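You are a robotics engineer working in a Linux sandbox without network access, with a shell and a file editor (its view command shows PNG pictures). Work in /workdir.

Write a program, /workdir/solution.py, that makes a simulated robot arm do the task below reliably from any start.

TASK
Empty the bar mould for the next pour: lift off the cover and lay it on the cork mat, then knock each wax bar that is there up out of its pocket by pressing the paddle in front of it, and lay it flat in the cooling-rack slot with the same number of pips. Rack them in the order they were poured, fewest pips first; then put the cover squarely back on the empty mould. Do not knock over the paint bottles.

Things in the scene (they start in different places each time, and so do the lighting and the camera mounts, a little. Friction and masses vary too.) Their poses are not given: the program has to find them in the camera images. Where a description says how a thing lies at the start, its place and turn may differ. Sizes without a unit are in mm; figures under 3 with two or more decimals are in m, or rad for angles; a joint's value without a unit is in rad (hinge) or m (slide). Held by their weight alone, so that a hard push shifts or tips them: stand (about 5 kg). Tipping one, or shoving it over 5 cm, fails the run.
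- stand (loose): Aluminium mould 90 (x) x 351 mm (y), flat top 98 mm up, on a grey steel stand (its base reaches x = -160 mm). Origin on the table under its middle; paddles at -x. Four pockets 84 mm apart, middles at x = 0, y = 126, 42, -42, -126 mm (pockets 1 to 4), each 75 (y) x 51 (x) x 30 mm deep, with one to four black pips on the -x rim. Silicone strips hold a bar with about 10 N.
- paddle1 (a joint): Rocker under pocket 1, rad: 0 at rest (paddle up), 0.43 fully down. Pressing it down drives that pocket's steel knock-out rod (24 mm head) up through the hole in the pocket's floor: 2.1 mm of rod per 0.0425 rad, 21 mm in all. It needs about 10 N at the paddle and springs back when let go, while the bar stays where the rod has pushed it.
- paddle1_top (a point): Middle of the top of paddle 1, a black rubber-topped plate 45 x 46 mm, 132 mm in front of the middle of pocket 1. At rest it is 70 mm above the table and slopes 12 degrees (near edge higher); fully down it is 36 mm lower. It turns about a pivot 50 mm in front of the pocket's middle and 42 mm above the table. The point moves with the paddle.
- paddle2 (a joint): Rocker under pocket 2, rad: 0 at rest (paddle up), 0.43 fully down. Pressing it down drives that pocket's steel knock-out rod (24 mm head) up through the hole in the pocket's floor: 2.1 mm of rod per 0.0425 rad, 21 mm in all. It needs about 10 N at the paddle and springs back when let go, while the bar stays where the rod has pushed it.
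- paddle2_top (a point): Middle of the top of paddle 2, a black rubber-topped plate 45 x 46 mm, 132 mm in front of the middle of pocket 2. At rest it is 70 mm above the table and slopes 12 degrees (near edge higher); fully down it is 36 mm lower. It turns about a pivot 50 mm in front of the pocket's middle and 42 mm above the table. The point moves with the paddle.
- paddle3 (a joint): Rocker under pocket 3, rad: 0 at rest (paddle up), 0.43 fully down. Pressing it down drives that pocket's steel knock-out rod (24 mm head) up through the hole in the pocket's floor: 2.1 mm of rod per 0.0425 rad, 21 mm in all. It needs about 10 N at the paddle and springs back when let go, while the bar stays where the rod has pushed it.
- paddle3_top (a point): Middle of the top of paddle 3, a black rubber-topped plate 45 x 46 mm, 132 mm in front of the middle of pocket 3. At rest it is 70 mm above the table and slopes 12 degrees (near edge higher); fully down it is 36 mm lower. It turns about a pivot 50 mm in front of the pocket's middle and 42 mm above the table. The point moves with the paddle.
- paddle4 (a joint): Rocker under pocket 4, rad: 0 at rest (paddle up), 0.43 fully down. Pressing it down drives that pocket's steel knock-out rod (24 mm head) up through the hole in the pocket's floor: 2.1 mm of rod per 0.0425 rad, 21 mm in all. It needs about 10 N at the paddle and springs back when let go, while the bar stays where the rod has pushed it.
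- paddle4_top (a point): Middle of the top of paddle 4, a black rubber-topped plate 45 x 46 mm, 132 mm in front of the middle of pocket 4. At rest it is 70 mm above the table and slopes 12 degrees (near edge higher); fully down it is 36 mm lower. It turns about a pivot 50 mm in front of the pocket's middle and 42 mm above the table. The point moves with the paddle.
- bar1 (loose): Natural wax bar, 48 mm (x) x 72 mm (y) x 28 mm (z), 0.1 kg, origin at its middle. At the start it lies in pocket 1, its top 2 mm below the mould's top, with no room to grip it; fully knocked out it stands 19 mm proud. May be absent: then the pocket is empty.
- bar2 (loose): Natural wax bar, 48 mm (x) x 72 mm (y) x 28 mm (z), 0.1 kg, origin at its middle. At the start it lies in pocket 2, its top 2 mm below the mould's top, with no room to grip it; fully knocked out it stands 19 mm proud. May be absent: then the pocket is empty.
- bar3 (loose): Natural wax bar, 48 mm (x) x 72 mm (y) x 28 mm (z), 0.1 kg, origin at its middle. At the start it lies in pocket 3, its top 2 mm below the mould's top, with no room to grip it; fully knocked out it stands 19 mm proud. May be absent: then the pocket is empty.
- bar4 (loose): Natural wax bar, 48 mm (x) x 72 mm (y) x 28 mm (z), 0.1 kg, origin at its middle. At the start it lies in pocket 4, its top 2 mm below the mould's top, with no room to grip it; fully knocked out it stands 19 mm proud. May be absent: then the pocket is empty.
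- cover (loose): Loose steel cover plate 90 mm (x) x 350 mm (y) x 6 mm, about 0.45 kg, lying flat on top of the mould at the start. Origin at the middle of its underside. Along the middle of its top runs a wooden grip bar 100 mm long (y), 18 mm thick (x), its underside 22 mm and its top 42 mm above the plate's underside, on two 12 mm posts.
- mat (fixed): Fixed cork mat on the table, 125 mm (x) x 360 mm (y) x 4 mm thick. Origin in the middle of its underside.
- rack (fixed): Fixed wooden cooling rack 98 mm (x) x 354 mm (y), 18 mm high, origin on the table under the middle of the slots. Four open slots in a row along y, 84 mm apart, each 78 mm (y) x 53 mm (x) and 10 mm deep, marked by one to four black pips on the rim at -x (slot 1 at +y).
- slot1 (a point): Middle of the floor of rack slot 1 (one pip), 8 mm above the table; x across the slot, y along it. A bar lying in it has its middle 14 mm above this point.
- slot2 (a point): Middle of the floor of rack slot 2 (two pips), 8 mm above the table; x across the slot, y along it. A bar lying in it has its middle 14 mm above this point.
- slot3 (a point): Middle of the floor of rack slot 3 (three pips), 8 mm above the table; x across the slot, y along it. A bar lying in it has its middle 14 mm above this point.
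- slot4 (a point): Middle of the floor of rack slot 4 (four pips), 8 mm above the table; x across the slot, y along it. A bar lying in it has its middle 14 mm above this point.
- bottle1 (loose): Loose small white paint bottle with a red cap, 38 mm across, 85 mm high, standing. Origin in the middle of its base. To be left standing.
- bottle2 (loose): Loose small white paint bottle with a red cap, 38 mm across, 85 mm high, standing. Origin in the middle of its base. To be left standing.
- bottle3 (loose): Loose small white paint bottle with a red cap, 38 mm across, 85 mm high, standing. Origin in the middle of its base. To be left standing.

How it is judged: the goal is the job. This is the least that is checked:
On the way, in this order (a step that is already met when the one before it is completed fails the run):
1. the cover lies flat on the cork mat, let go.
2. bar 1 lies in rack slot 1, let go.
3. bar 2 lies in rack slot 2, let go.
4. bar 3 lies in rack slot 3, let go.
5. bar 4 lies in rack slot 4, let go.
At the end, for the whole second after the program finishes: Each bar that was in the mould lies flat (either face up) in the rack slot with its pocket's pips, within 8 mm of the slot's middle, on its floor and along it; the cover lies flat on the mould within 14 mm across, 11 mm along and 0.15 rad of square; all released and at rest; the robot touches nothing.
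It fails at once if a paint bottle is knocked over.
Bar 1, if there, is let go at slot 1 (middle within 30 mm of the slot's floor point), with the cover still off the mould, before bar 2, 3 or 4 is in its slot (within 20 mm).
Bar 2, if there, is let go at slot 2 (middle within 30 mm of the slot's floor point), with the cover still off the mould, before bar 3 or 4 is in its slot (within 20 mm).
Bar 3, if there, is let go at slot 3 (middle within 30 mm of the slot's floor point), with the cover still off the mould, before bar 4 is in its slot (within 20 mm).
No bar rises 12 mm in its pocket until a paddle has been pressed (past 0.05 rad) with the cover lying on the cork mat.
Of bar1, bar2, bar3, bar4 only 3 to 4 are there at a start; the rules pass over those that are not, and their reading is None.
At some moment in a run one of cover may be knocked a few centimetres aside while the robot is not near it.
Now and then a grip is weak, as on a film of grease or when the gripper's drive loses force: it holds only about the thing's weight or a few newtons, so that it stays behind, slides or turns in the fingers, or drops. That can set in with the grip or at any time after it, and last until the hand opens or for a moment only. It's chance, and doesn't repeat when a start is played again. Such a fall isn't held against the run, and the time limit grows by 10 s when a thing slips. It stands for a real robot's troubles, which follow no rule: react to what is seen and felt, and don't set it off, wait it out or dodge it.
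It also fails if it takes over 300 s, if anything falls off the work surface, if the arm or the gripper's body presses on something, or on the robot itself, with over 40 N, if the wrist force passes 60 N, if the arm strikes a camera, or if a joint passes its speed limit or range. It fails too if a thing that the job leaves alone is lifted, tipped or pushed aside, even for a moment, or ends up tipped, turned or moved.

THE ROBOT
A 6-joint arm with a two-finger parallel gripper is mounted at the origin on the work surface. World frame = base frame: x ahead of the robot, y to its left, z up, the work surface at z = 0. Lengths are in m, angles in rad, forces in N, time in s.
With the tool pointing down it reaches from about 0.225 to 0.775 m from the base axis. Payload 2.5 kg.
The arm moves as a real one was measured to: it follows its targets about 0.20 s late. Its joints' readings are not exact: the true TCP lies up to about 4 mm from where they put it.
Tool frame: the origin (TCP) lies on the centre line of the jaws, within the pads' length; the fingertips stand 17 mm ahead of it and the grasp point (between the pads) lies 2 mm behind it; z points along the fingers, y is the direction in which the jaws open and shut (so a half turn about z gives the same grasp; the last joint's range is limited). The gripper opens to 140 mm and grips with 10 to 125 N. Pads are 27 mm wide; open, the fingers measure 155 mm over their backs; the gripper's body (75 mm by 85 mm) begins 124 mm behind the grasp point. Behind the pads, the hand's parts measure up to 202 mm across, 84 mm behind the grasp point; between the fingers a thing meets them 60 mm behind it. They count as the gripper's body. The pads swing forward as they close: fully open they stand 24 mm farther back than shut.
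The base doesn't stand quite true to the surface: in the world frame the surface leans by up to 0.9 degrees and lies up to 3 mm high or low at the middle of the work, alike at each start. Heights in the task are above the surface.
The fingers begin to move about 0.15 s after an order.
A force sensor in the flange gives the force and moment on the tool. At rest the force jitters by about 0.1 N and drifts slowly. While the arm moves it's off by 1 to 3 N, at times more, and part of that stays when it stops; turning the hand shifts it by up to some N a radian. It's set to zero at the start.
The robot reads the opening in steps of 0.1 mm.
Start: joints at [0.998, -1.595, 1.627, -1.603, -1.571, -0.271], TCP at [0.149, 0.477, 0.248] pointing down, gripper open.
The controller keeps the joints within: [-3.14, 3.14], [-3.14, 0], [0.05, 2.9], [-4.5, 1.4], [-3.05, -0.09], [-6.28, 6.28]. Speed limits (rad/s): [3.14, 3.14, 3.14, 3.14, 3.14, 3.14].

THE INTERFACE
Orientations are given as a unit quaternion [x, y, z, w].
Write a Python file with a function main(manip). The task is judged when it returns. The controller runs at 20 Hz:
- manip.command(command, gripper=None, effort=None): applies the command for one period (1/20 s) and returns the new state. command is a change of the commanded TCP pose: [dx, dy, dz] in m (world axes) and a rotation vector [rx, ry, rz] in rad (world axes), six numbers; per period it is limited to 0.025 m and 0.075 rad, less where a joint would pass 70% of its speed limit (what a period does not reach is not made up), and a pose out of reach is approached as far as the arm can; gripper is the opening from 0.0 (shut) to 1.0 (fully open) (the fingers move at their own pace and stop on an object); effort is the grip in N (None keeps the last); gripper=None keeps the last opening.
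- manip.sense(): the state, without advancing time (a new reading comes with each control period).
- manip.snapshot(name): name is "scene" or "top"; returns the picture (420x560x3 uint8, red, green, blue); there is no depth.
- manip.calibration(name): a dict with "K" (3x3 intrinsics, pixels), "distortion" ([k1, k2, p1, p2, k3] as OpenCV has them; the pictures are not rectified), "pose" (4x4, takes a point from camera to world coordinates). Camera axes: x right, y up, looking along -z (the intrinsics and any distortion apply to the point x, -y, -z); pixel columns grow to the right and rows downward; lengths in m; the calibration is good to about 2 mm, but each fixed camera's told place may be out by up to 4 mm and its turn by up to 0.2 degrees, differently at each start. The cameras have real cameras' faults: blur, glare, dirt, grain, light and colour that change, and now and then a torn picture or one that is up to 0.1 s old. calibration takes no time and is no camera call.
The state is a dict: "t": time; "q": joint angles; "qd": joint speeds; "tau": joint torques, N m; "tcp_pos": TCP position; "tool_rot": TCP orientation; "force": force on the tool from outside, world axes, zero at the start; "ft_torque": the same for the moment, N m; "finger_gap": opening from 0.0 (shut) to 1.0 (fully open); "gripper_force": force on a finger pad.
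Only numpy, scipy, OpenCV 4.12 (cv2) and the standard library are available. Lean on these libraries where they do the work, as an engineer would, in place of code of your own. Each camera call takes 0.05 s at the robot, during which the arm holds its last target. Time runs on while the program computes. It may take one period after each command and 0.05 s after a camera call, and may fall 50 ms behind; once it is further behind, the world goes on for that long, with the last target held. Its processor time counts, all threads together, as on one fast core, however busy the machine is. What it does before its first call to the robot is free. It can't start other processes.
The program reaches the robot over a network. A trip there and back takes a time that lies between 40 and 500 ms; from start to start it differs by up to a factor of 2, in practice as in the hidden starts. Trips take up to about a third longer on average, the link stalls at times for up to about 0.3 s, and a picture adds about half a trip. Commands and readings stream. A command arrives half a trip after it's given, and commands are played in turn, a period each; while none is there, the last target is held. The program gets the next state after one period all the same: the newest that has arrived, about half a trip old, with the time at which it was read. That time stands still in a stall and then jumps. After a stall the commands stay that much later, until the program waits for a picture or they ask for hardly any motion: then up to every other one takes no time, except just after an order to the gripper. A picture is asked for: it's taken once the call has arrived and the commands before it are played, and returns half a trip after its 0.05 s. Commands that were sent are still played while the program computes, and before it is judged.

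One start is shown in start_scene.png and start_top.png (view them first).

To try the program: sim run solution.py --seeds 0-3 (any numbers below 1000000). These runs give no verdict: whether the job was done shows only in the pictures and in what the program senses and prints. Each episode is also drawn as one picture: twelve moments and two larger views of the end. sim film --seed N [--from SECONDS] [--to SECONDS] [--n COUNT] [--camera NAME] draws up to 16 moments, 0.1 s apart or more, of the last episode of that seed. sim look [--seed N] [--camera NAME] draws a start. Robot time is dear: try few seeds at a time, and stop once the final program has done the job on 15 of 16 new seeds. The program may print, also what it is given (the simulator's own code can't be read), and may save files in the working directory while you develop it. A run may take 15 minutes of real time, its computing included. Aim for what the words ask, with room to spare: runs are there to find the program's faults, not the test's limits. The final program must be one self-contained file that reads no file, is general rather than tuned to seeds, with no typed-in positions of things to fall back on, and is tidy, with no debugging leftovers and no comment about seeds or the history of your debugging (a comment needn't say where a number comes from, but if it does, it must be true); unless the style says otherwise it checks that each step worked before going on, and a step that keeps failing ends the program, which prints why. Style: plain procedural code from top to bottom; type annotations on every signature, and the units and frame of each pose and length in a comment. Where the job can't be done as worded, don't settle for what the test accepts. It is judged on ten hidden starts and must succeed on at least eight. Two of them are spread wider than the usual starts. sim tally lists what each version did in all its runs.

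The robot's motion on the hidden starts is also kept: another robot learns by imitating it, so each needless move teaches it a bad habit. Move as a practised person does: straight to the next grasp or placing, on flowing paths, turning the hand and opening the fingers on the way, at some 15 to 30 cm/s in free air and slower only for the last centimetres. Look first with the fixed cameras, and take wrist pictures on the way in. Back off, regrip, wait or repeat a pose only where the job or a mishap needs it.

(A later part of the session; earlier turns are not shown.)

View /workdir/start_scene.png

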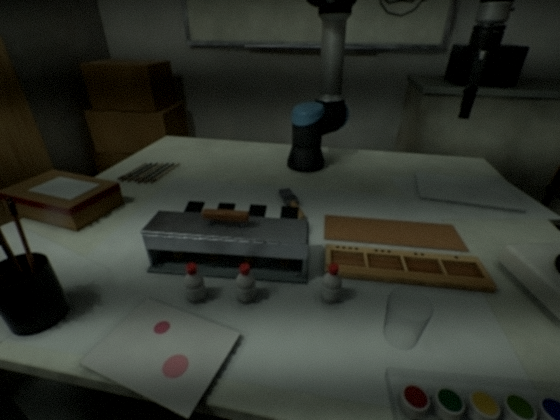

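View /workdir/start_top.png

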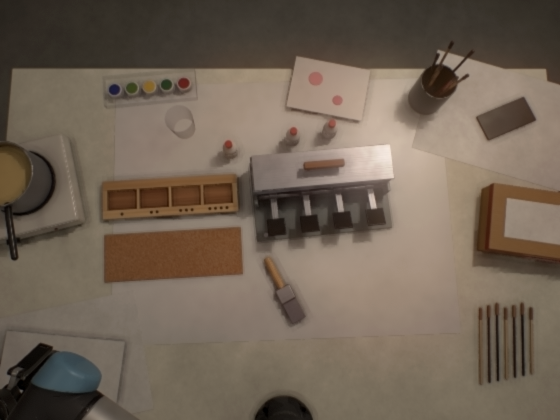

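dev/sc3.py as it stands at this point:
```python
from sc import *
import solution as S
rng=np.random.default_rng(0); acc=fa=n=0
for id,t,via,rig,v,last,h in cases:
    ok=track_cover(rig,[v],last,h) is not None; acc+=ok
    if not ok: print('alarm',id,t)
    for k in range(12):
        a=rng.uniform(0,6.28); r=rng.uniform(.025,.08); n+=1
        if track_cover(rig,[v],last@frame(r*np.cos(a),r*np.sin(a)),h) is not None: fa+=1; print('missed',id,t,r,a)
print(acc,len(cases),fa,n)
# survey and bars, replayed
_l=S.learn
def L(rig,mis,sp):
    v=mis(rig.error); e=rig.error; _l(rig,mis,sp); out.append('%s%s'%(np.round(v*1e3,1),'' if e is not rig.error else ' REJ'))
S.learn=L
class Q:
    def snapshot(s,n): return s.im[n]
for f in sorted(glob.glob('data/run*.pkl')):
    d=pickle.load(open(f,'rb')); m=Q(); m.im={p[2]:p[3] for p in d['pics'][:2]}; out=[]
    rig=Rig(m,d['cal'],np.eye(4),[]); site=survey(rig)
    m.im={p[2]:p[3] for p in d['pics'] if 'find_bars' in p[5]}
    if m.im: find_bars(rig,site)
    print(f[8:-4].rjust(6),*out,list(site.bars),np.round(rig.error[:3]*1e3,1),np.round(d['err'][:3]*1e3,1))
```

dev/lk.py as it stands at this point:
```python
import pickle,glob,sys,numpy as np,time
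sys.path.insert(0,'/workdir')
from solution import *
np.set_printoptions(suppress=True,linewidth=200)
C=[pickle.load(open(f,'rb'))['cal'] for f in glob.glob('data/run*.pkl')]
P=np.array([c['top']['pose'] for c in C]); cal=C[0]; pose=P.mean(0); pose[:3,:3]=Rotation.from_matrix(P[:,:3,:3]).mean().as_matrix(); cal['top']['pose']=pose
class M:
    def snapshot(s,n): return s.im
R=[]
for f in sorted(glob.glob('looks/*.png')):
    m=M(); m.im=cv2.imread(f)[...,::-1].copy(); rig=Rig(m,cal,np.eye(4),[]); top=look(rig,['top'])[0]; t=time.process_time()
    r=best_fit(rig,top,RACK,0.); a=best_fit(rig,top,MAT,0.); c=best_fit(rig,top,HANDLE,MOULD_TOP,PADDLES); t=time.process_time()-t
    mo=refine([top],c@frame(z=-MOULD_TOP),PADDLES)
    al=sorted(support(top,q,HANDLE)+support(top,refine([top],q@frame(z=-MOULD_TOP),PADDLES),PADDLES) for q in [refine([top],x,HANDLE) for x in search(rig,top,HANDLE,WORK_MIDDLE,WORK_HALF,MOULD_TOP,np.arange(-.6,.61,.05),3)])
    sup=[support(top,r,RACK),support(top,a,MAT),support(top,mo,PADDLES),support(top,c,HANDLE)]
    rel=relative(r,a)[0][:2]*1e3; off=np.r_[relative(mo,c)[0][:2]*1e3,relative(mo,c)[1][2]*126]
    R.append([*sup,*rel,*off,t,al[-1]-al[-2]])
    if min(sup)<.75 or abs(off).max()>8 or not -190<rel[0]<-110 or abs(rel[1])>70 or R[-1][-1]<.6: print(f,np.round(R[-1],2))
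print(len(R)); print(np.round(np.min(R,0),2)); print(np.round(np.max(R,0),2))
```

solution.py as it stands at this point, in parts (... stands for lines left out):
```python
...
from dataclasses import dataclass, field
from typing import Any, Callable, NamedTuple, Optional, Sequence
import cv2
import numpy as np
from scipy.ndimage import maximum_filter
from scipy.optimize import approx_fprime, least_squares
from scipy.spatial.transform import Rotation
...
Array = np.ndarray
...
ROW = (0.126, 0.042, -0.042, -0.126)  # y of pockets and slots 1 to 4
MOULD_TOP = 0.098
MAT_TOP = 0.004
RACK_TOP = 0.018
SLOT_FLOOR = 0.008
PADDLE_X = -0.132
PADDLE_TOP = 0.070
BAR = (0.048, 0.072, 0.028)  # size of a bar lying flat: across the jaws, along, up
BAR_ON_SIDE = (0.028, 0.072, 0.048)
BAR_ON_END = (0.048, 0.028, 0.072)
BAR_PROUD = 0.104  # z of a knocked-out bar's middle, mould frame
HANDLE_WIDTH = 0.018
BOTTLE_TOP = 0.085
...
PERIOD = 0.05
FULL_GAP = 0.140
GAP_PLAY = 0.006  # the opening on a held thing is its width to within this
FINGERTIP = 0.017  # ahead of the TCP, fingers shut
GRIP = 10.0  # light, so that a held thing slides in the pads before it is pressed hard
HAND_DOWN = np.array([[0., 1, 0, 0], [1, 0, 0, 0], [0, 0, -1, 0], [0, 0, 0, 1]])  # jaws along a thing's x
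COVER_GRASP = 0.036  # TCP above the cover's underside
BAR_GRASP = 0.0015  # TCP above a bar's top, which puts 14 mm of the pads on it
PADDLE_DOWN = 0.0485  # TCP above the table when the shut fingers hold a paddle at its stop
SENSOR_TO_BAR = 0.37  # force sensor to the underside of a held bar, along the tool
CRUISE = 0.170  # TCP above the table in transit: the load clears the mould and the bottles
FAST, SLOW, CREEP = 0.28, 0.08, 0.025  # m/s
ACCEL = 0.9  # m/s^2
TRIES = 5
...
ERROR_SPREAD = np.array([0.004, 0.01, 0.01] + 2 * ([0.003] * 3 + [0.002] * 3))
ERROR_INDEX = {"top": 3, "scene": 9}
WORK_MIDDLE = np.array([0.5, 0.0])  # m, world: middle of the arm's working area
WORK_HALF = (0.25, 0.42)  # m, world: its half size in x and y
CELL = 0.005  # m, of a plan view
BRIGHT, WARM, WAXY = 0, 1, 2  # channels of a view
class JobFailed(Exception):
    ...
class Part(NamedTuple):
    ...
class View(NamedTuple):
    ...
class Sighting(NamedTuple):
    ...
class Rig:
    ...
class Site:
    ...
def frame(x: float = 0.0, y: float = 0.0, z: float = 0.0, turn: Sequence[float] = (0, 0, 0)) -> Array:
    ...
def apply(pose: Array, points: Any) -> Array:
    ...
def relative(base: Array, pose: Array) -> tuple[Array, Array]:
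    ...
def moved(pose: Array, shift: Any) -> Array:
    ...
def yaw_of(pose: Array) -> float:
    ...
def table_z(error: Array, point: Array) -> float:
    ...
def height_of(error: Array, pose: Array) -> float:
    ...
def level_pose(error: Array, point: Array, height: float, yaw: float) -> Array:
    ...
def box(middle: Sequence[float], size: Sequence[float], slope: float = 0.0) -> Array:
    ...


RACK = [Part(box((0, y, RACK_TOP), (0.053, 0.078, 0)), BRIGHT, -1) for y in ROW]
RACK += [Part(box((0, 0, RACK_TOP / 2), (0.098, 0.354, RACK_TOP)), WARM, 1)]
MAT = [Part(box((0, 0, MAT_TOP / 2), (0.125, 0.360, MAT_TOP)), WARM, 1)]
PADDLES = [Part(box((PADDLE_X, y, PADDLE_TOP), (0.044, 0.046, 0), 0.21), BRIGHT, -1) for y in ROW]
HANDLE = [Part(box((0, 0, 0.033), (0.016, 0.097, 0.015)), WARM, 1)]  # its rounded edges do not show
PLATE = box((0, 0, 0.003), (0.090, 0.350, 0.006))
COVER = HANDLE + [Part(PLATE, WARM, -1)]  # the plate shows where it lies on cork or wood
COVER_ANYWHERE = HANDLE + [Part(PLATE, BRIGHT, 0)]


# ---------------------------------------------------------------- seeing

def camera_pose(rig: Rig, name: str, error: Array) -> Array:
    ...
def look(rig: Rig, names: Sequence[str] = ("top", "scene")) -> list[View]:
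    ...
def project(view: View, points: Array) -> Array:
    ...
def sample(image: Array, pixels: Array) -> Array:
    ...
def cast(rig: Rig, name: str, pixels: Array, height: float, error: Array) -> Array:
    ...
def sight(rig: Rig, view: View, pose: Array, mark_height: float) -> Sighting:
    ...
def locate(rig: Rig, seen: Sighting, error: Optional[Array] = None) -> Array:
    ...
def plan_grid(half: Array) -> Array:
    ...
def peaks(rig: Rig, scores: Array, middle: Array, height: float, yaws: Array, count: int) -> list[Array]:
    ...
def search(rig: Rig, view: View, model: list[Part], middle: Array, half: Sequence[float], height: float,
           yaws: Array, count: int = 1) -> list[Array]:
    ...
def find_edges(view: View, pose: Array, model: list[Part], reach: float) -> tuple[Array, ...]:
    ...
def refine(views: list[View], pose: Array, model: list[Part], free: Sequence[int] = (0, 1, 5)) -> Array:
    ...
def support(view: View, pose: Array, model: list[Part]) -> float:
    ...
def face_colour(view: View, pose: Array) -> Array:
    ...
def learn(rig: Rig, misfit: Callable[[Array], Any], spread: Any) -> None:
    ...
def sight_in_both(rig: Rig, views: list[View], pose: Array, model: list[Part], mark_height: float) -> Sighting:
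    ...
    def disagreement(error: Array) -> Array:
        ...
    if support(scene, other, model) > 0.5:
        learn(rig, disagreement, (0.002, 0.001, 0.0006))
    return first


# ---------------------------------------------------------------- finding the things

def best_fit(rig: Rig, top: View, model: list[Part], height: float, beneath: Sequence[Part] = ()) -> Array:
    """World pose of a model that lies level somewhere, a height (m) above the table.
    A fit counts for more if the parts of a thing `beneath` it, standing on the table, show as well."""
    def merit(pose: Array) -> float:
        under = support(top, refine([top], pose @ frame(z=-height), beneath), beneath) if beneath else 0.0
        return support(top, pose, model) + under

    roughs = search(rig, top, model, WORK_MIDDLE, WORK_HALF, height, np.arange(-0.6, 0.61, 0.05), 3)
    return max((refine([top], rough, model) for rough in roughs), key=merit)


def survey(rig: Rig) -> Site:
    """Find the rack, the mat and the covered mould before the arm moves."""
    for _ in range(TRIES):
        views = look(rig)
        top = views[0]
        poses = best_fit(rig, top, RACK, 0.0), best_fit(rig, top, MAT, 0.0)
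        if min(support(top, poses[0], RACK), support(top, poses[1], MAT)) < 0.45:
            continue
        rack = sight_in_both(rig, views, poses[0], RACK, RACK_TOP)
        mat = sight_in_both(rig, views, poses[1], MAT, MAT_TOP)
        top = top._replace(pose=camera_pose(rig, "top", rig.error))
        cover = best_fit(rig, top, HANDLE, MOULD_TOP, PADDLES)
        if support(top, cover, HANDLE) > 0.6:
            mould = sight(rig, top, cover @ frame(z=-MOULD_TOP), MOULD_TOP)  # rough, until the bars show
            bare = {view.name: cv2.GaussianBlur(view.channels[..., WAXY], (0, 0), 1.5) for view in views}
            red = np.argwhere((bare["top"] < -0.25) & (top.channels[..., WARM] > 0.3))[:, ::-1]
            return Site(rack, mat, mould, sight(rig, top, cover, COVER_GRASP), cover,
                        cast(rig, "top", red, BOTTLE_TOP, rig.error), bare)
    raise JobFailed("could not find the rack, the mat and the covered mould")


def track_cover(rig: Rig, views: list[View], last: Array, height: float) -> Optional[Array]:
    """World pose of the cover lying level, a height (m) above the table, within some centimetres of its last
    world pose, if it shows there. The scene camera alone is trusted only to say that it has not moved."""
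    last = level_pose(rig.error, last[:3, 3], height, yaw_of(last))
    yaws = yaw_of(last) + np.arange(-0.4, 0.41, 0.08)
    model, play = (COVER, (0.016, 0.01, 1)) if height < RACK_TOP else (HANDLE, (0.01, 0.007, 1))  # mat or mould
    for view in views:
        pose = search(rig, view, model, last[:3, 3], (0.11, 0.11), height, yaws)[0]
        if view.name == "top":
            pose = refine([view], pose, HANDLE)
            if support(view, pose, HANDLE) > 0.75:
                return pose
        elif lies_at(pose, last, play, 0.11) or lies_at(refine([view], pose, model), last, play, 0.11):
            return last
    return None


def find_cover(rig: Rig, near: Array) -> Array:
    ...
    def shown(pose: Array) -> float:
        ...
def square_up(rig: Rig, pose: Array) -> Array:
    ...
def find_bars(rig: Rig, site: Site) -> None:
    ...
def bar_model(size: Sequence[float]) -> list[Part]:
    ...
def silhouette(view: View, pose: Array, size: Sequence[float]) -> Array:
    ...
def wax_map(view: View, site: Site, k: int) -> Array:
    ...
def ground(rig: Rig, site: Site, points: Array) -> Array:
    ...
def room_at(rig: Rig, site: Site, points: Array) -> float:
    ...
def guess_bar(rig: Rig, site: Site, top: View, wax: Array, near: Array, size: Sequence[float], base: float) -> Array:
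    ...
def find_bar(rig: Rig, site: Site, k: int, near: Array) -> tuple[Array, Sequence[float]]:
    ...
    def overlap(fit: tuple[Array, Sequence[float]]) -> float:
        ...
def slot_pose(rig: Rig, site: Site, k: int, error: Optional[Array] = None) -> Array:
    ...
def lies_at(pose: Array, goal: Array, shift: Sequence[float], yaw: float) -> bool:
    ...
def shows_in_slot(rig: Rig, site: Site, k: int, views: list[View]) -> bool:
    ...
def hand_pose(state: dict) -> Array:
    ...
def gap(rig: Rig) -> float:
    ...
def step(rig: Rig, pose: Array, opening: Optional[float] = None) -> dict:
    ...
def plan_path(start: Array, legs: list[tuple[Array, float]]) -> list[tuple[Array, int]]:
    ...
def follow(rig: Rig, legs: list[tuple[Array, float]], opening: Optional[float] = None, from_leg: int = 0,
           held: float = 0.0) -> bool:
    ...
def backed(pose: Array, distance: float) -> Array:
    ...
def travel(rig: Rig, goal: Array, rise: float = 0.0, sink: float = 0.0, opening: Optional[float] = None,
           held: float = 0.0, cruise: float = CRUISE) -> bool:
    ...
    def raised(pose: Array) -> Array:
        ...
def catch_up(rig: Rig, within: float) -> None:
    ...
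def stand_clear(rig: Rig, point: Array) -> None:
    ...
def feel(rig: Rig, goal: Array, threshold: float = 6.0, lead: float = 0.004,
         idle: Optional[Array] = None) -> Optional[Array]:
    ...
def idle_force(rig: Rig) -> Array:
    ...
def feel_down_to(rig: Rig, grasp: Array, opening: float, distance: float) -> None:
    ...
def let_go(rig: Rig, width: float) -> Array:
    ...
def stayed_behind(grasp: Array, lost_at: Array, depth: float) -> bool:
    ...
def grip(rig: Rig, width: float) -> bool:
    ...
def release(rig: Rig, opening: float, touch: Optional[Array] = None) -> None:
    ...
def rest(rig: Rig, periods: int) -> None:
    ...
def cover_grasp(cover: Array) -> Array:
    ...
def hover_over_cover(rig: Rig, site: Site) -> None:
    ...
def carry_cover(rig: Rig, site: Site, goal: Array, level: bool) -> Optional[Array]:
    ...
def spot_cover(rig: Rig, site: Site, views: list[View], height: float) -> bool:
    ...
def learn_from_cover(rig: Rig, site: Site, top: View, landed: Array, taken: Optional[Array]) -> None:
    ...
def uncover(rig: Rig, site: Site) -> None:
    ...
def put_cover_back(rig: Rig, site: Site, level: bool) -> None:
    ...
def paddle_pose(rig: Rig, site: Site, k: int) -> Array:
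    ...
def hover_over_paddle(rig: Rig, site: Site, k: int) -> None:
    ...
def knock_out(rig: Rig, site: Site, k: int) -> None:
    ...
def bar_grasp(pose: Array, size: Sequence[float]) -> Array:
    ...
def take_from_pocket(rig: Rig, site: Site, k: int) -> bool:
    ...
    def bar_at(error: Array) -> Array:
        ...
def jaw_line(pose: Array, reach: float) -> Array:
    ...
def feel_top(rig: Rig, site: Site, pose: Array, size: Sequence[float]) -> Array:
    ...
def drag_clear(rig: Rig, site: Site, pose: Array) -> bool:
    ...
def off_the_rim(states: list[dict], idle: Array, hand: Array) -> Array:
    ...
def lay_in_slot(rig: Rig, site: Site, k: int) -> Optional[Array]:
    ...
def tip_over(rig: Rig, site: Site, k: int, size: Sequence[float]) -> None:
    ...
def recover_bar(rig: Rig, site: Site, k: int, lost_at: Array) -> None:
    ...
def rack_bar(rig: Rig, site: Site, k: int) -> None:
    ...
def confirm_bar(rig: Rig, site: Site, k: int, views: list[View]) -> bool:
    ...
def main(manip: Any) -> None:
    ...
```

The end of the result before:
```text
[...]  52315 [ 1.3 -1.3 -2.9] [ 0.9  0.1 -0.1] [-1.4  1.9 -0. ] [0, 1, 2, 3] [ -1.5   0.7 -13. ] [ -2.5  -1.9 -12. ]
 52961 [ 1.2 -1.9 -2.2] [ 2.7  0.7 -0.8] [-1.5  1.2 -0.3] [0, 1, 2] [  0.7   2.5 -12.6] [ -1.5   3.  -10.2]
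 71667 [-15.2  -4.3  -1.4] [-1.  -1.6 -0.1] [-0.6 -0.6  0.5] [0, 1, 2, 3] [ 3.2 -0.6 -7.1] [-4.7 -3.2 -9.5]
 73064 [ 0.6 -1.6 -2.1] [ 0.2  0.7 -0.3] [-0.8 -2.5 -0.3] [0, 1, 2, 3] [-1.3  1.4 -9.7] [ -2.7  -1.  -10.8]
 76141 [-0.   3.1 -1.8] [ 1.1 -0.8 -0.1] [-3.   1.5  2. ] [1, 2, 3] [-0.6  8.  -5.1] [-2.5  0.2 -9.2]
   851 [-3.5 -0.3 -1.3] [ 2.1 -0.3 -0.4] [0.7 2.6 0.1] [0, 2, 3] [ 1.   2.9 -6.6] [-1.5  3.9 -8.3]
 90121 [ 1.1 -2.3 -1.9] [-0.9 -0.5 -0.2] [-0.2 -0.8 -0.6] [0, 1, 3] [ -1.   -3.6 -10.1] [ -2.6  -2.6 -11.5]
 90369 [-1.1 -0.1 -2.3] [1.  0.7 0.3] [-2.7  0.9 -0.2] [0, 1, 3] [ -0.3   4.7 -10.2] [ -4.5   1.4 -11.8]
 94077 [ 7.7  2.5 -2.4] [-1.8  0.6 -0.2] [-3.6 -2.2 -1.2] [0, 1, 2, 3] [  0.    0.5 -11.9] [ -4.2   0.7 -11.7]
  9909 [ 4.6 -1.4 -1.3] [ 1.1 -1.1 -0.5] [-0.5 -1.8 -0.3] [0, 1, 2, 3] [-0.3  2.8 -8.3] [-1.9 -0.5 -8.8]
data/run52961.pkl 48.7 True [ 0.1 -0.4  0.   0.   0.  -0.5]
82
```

```bash
cd /workdir && cat > dev/lk2.py <<'E'
exec(open('dev/lk.py').read().split('R=[]')[0])
o=[]
for n in (317,336):
    m=M(); m.im=cv2.imread('looks/%d.png'%n)[...,::-1].copy(); rig=Rig(m,cal,np.eye(4),[]); top=look(rig,['top'])[0]
    z=cv2.resize(np.clip(m.im[...,::-1]/np.percentile(m.im,90)*220,0,255).astype('u1'),None,fx=3,fy=3,interpolation=cv2.INTER_CUBIC)
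    for x,col in zip(search(rig,top,HANDLE,WORK_MIDDLE,WORK_HALF,MOULD_TOP,np.arange(-.6,.61,.05),3),((0,255,0),(0,0,255),(255,0,0))):
        q=refine([top],x,HANDLE); mo=refine([top],q@frame(z=-MOULD_TOP),PADDLES); print(n,np.round(q[:2,3],3),round(yaw_of(q),2),support(top,q,HANDLE),support(top,mo,PADDLES))
        for p,model in((q,HANDLE),(mo,PADDLES)):
            for part in model: cv2.polylines(z,[cv2.convexHull(((project(top,apply(p,part.corners))+.5)*3).astype('i4'))],1,col,1)
    o.append(z[300:1050,200:1550])
cv2.imwrite('m.png',np.vstack(o))
E
python dev/lk2.py
```

View /workdir/m.png

```text
317 [0.618 0.144] 0.06 0.8666666666666667 0.520167920625571
317 [ 0.552 -0.363] -0.08 0.961429214477539 0.4381098102100871
317 [ 0.556 -0.309] -0.06 0.9193989011976453 0.46447089981908607
336 [ 0.542 -0.315] -0.13 0.8666666666666667 0.5909090909090909
336 [0.474 0.22 ] -0.13 0.8538251982794869 0.4390242982448804
336 [0.293 0.145] -0.09 0.6875 0.12322292611416845
```

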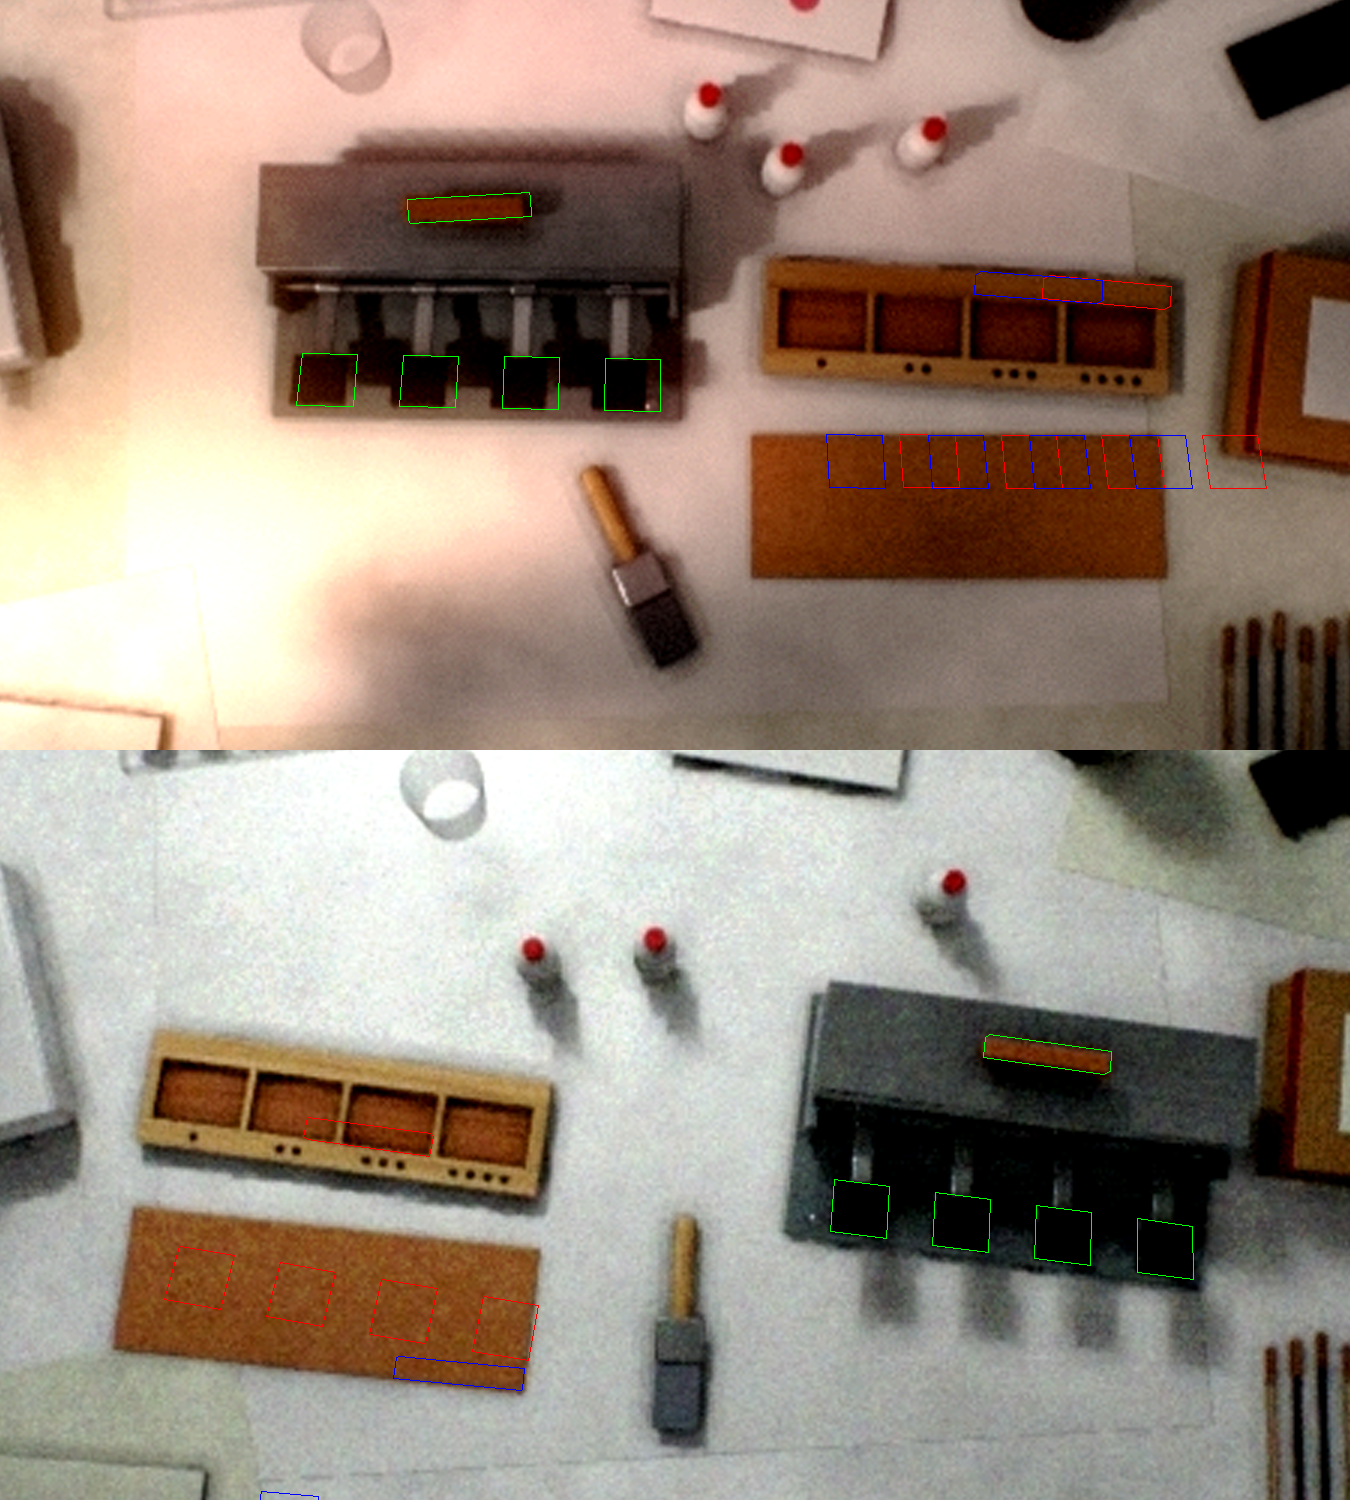

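```bash
cd /workdir && cat > dev/lk3.py <<'E'
exec(open('dev/lk.py').read().split('R=[]')[0])
import solution as S
_p=S.peaks; SC=[]
def pk(rig,scores,*a):
    b=scores.max(0); SC[:]=np.sort(b[b==maximum_filter(b,9)])[::-1][:3]; return _p(rig,scores,*a)
S.peaks=pk
UP=[Part(HANDLE[0].corners+(0,0,MOULD_TOP),WARM,1)]
ims=[(f,cv2.imread(f)[...,::-1].copy(),cal) for f in sorted(glob.glob('looks/*.png'))]
for f in glob.glob('data/run*.pkl'):
    d=pickle.load(open(f,'rb')); ims.append((f,d['pics'][0][3],d['cal']))
R=[]
for f,im,c in ims:
    m=M(); m.im=im; rig=Rig(m,c,np.eye(4),[]); top=look(rig,['top'])[0]; row=[];P=[]
    for model in (RACK,MAT,PADDLES+UP,PADDLES+2*UP,PADDLES+3*UP):
        P.append(search(rig,top,model,WORK_MIDDLE,WORK_HALF,0.,np.arange(-.6,.61,.05))[0]); row.append(SC[1]/SC[0])
    mo=refine([top],P[3],PADDLES+UP); cv=refine([top],mo@frame(z=MOULD_TOP),HANDLE)
    row+=[np.linalg.norm(P[2][:2,3]-P[4][:2,3])*1e3,support(top,mo,PADDLES+UP),support(top,cv,HANDLE),*relative(mo,cv)[0][:2]*1e3,relative(mo,cv)[1][2]]
    R.append(row)
    if max(row[0],row[1],row[3])>.8 or row[6]<.6 or row[5]>8: print(f,np.round(row,2))
print(np.round(np.min(R,0),2)); print(np.round(np.median(R,0),2)); print(np.round(np.max(R,0),2))
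E
python dev/lk3.py
```

```text
looks/336.png [ 0.79  0.62  0.62  0.52  0.46  7.07  0.56  0.83  3.74  2.59 -0.01]
data/run49593.pkl [ 0.74  0.67  0.59  0.52  0.48 10.    0.96  1.    1.25  3.33 -0.01]
[ 0.62  0.53  0.56  0.48  0.43  0.    0.56  0.83 -1.98 -6.34 -0.03]
[0.68 0.61 0.63 0.55 0.5  0.   0.91 1.   1.13 0.95 0.  ]
[ 0.8   0.76  0.81  0.64  0.61 10.    1.    1.    7.37  6.77  0.07]
```

```bash
cd /workdir && python - <<'E'
s=open('solution.py').read()
a=s.index("def best_fit("); b=s.index("def track_cover(")
s=s[:a]+'''def survey(rig: Rig) -> Site:
    """Find the rack, the mat, the mould and its cover before the arm moves."""
    yaws, models = np.arange(-0.6, 0.61, 0.05), (RACK, MAT, COVERED_MOULD)
    for _ in range(TRIES):
        views = look(rig)
        top = views[0]
        poses = [refine([top], search(rig, top, model, WORK_MIDDLE, WORK_HALF, 0.0, yaws)[0], model)
                 for model in models]
        if min(support(top, pose, model) for pose, model in zip(poses, models)) < 0.4:
            continue
        rack = sight_in_both(rig, views, poses[0], RACK, RACK_TOP)
        mat = sight_in_both(rig, views, poses[1], MAT, MAT_TOP)
        mould = sight(rig, top, poses[2], PADDLE_TOP)._replace(height=0.0)  # rough, until the bars show
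        top = top._replace(pose=camera_pose(rig, "top", rig.error))
        cover = track_cover(rig, [top], locate(rig, mould), MOULD_TOP)
        if cover is not None:
            bare = {view.name: cv2.GaussianBlur(view.channels[..., WAXY], (0, 0), 1.5) for view in views}
            red = np.argwhere((bare["top"] < -0.25) & (top.channels[..., WARM] > 0.3))[:, ::-1]
            return Site(rack, mat, mould, sight(rig, top, cover, COVER_GRASP), cover,
                        cast(rig, "top", red, BOTTLE_TOP, rig.error), bare)
    raise JobFailed("could not find the rack, the mat, the mould and its cover")


'''+s[b:]
s=s.replace('''        rack = sight_in_both(rig, views, poses[0], RACK, RACK_TOP)
        mat = sight_in_both(rig, views, poses[1], MAT, MAT_TOP)
        mould = sight(rig, top, poses[2], PADDLE_TOP)._replace(height=0.0)  # rough, until the bars show
''','''        mould = sight(rig, top, poses[2], PADDLE_TOP)  # rough, until the bars show
        rack = sight_in_both(rig, views, poses[0], RACK, RACK_TOP)
        mat = sight_in_both(rig, views, poses[1], MAT, MAT_TOP)
''')
old="PLATE = box("
s=s.replace(old,'''# Shadows can pass for the paddles and the rack's rim for the grip bar, but not both at once.
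COVERED_MOULD = PADDLES + 2 * [Part(HANDLE[0].corners + (0, 0, MOULD_TOP), WARM, 1)]
'''+old,1)
open('solution.py','w').write(s)
E
python dev/sc3.py | cut -c1-120 | tail -20; python dev/mk.py; sim run dev/rec.py --seeds 205,317,336,340; sim tally | tail -2
```

```text
38 40 0 480
 16721 [12.6 -1.2 -1.8] [ 1.2 -0.6 -0.7] [-2.8 -0.5  0.4] [0, 1, 2, 3] [ -1.8   3.6 -10.8] [ -1.9   4.  -10.5]
 17030 [-7.4  2.1 -1.4] [ 2.3 -0.4 -0.1] [ 1.7 -3.5 -0.8] [0, 1, 2, 3] [-0.2 -0.3 -8.6] [ -2.5  -0.7 -11. ]
 20395 [13.1 -7.3 -1.7] [ 1.1 -1.4 -0. ] [-1.4 -1.2 -0.1] [0, 1, 3] [-2.2  2.6 -8.9] [-3.6  2.9 -7.8]
 23095 [  5.8 -12.1  -1.8] [ 0.1 -0.8 -0.7] [-3.1  1.2  0.4] [0, 2, 3] [ -0.3   1.5 -10.9] [-1.2  5.3 -8.9]
 24639 [ 6.1 -3.2 -1.5] [ 0.3  0.3 -0.4] [ 2.4 -1.1  0.9] [0, 1, 2] [-1.3 -1.3 -6.6] [-0.9  2.  -8.4]
 26389 [ -6.9 -10.2  -1.1] [-2.4 -0.6 -0.7] [ 1.7  0.3 -0.5] [0, 1, 2, 3] [ 1.6 -4.1 -8.6] [ 2.  -4.1 -7.3]
 26672 [-2.5 -3.1 -1.1] [-0.6 -0.8 -0.2] [-1.2  3.1 -0.5] [0, 1, 2, 3] [ 0.8  0.1 -6. ] [-2.7  5.2 -8.8]
 30224 [ 3.   2.3 -2.6] [-0.1  0.1 -0.1] [-0.9 -0.7 -2.2] [0, 1, 2, 3] [ -2.    6.1 -14.2] [ -1.5   5.1 -12.9]
 49593 [ 6.8 -0.2 -2.1] [ 1.5  1.2 -0.1] [-1.1  1.7 -0.5] [0, 1, 2, 3] [ -0.9   1.6 -10.6] [ -1.4   2.7 -10.2]
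 52315 [ 1.3 -1.3 -2.9] [ 0.9  0.1 -0.1] [-1.4  1.9 -0. ] [0, 1, 2, 3] [ -1.5   0.7 -13. ] [ -2.5  -1.9 -12. ]
 52961 [ 1.2 -1.9 -2.2] [ 2.7  0.7 -0.8] [-1.5  1.2 -0.3] [0, 1, 2] [  0.7   2.5 -12.6] [ -1.5   3.  -10.2]
 71667 [-15.2  -4.3  -1.4] [-1.  -1.6 -0.1] [-0.6 -0.6  0.5] [0, 1, 2, 3] [ 3.2 -0.5 -7.1] [-4.7 -3.2 -9.5]
 73064 [ 0.6 -1.6 -2.1] [ 0.2  0.7 -0.3] [-0.8 -2.5 -0.3] [0, 1, 2, 3] [-1.3  1.4 -9.7] [ -2.7  -1.  -10.8]
 76141 [-0.   3.1 -1.8] [ 1.1 -0.8 -0.1] [-3.   1.5  2. ] [1, 2, 3] [-0.6  8.  -5.2] [-2.5  0.2 -9.2]
   851 [-3.5 -0.3 -1.3] [ 2.1 -0.3 -0.4] [0.7 2.6 0.1] [0, 2, 3] [ 1.   2.9 -6.5] [-1.5  3.9 -8.3]
 90121 [ 1.1 -2.3 -1.9] [-0.9 -0.5 -0.2] [-0.2 -0.8 -0.6] [0, 1, 3] [ -1.   -3.7 -10.2] [ -2.6  -2.6 -11.5]
 90369 [-1.1 -0.1 -2.3] [1.  0.7 0.3] [-2.7  0.9 -0.2] [0, 1, 3] [ -0.3   4.7 -10.2] [ -4.5   1.4 -11.8]
 94077 [ 7.7  2.5 -2.4] [-1.8  0.6 -0.2] [-3.6 -2.2 -1.2] [0, 1, 2, 3] [  0.    0.5 -11.9] [ -4.2   0.7 -11.7]
  9909 [ 4.6 -1.4 -1.3] [ 1.1 -1.1 -0.5] [-0.5 -1.8 -0.3] [0, 1, 2, 3] [-0.3  2.8 -8.3] [-1.9 -0.5 -8.8]
seed 205: ran (70.65 s, 0.46 s of it while the program computed)
  peaks (forces smoothed over 0.04 s; joint_speed as a share of its limit): {'wrist_N': 33.84, 'joint_speed': 0.24}
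  printed:
    ID 26389
    5.0 the cover slipped out; taking it again
    7.2 the cover slipped out; taking it again
    69.2 done: bars [1, 2, 3, 4] are racked and the cover is back on
seed 317: ran (83.73 s, 0.57 s of it while the program computed)
  peaks (forces smoothed over 0.04 s; joint_speed as a share of its limit): {'wrist_N': 26.37, 'joint_speed': 0.27}
  printed:
    ID 24129
    20.5 bar 1 met the rim; edging it in
    21.7 bar 1 met the rim; edging it in
    24.1 bar 1 was not felt to reach its slot's floor; looking for it
    82.2 done: bars [1, 2, 3, 4] are racked and the cover is back on
seed 336: ran (64.5 s, 0.33 s of it while the program computed)
  peaks (forces smoothed over 0.04 s; joint_speed as a share of its limit): {'wrist_N': 36.57, 'joint_speed': 0.27}
  printed:
    ID 42503
    19.7 bar 1 stayed in its pocket; taking it again
    62.9 done: bars [1, 2, 4] are racked and the cover is back on
seed 340: ran (54.59 s, 0.49 s of it while the program computed)
  peaks (forces smoothed over 0.04 s; joint_speed as a share of its limit): {'wrist_N': 34.66, 'joint_speed': 0.26}
  printed:
    ID 68700
    53.0 done: bars [1, 2, 3] are racked and the cover is back on
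seed 205 drawn, picture: /workdir/pics/film_73_205.png
seed 317 drawn, picture: /workdir/pics/film_73_317.png
seed 336 drawn, picture: /workdir/pics/film_73_336.png
seed 340 drawn, picture: /workdir/pics/film_73_340.png
4 run
version 19, dev/rec.py: 4 runs, on seeds 205,317,336,340; peak wrist force 37 N, highest fall 0 mm, largest shift of a thing to be left alone 0 mm
The program as it stands hasn't run.
```

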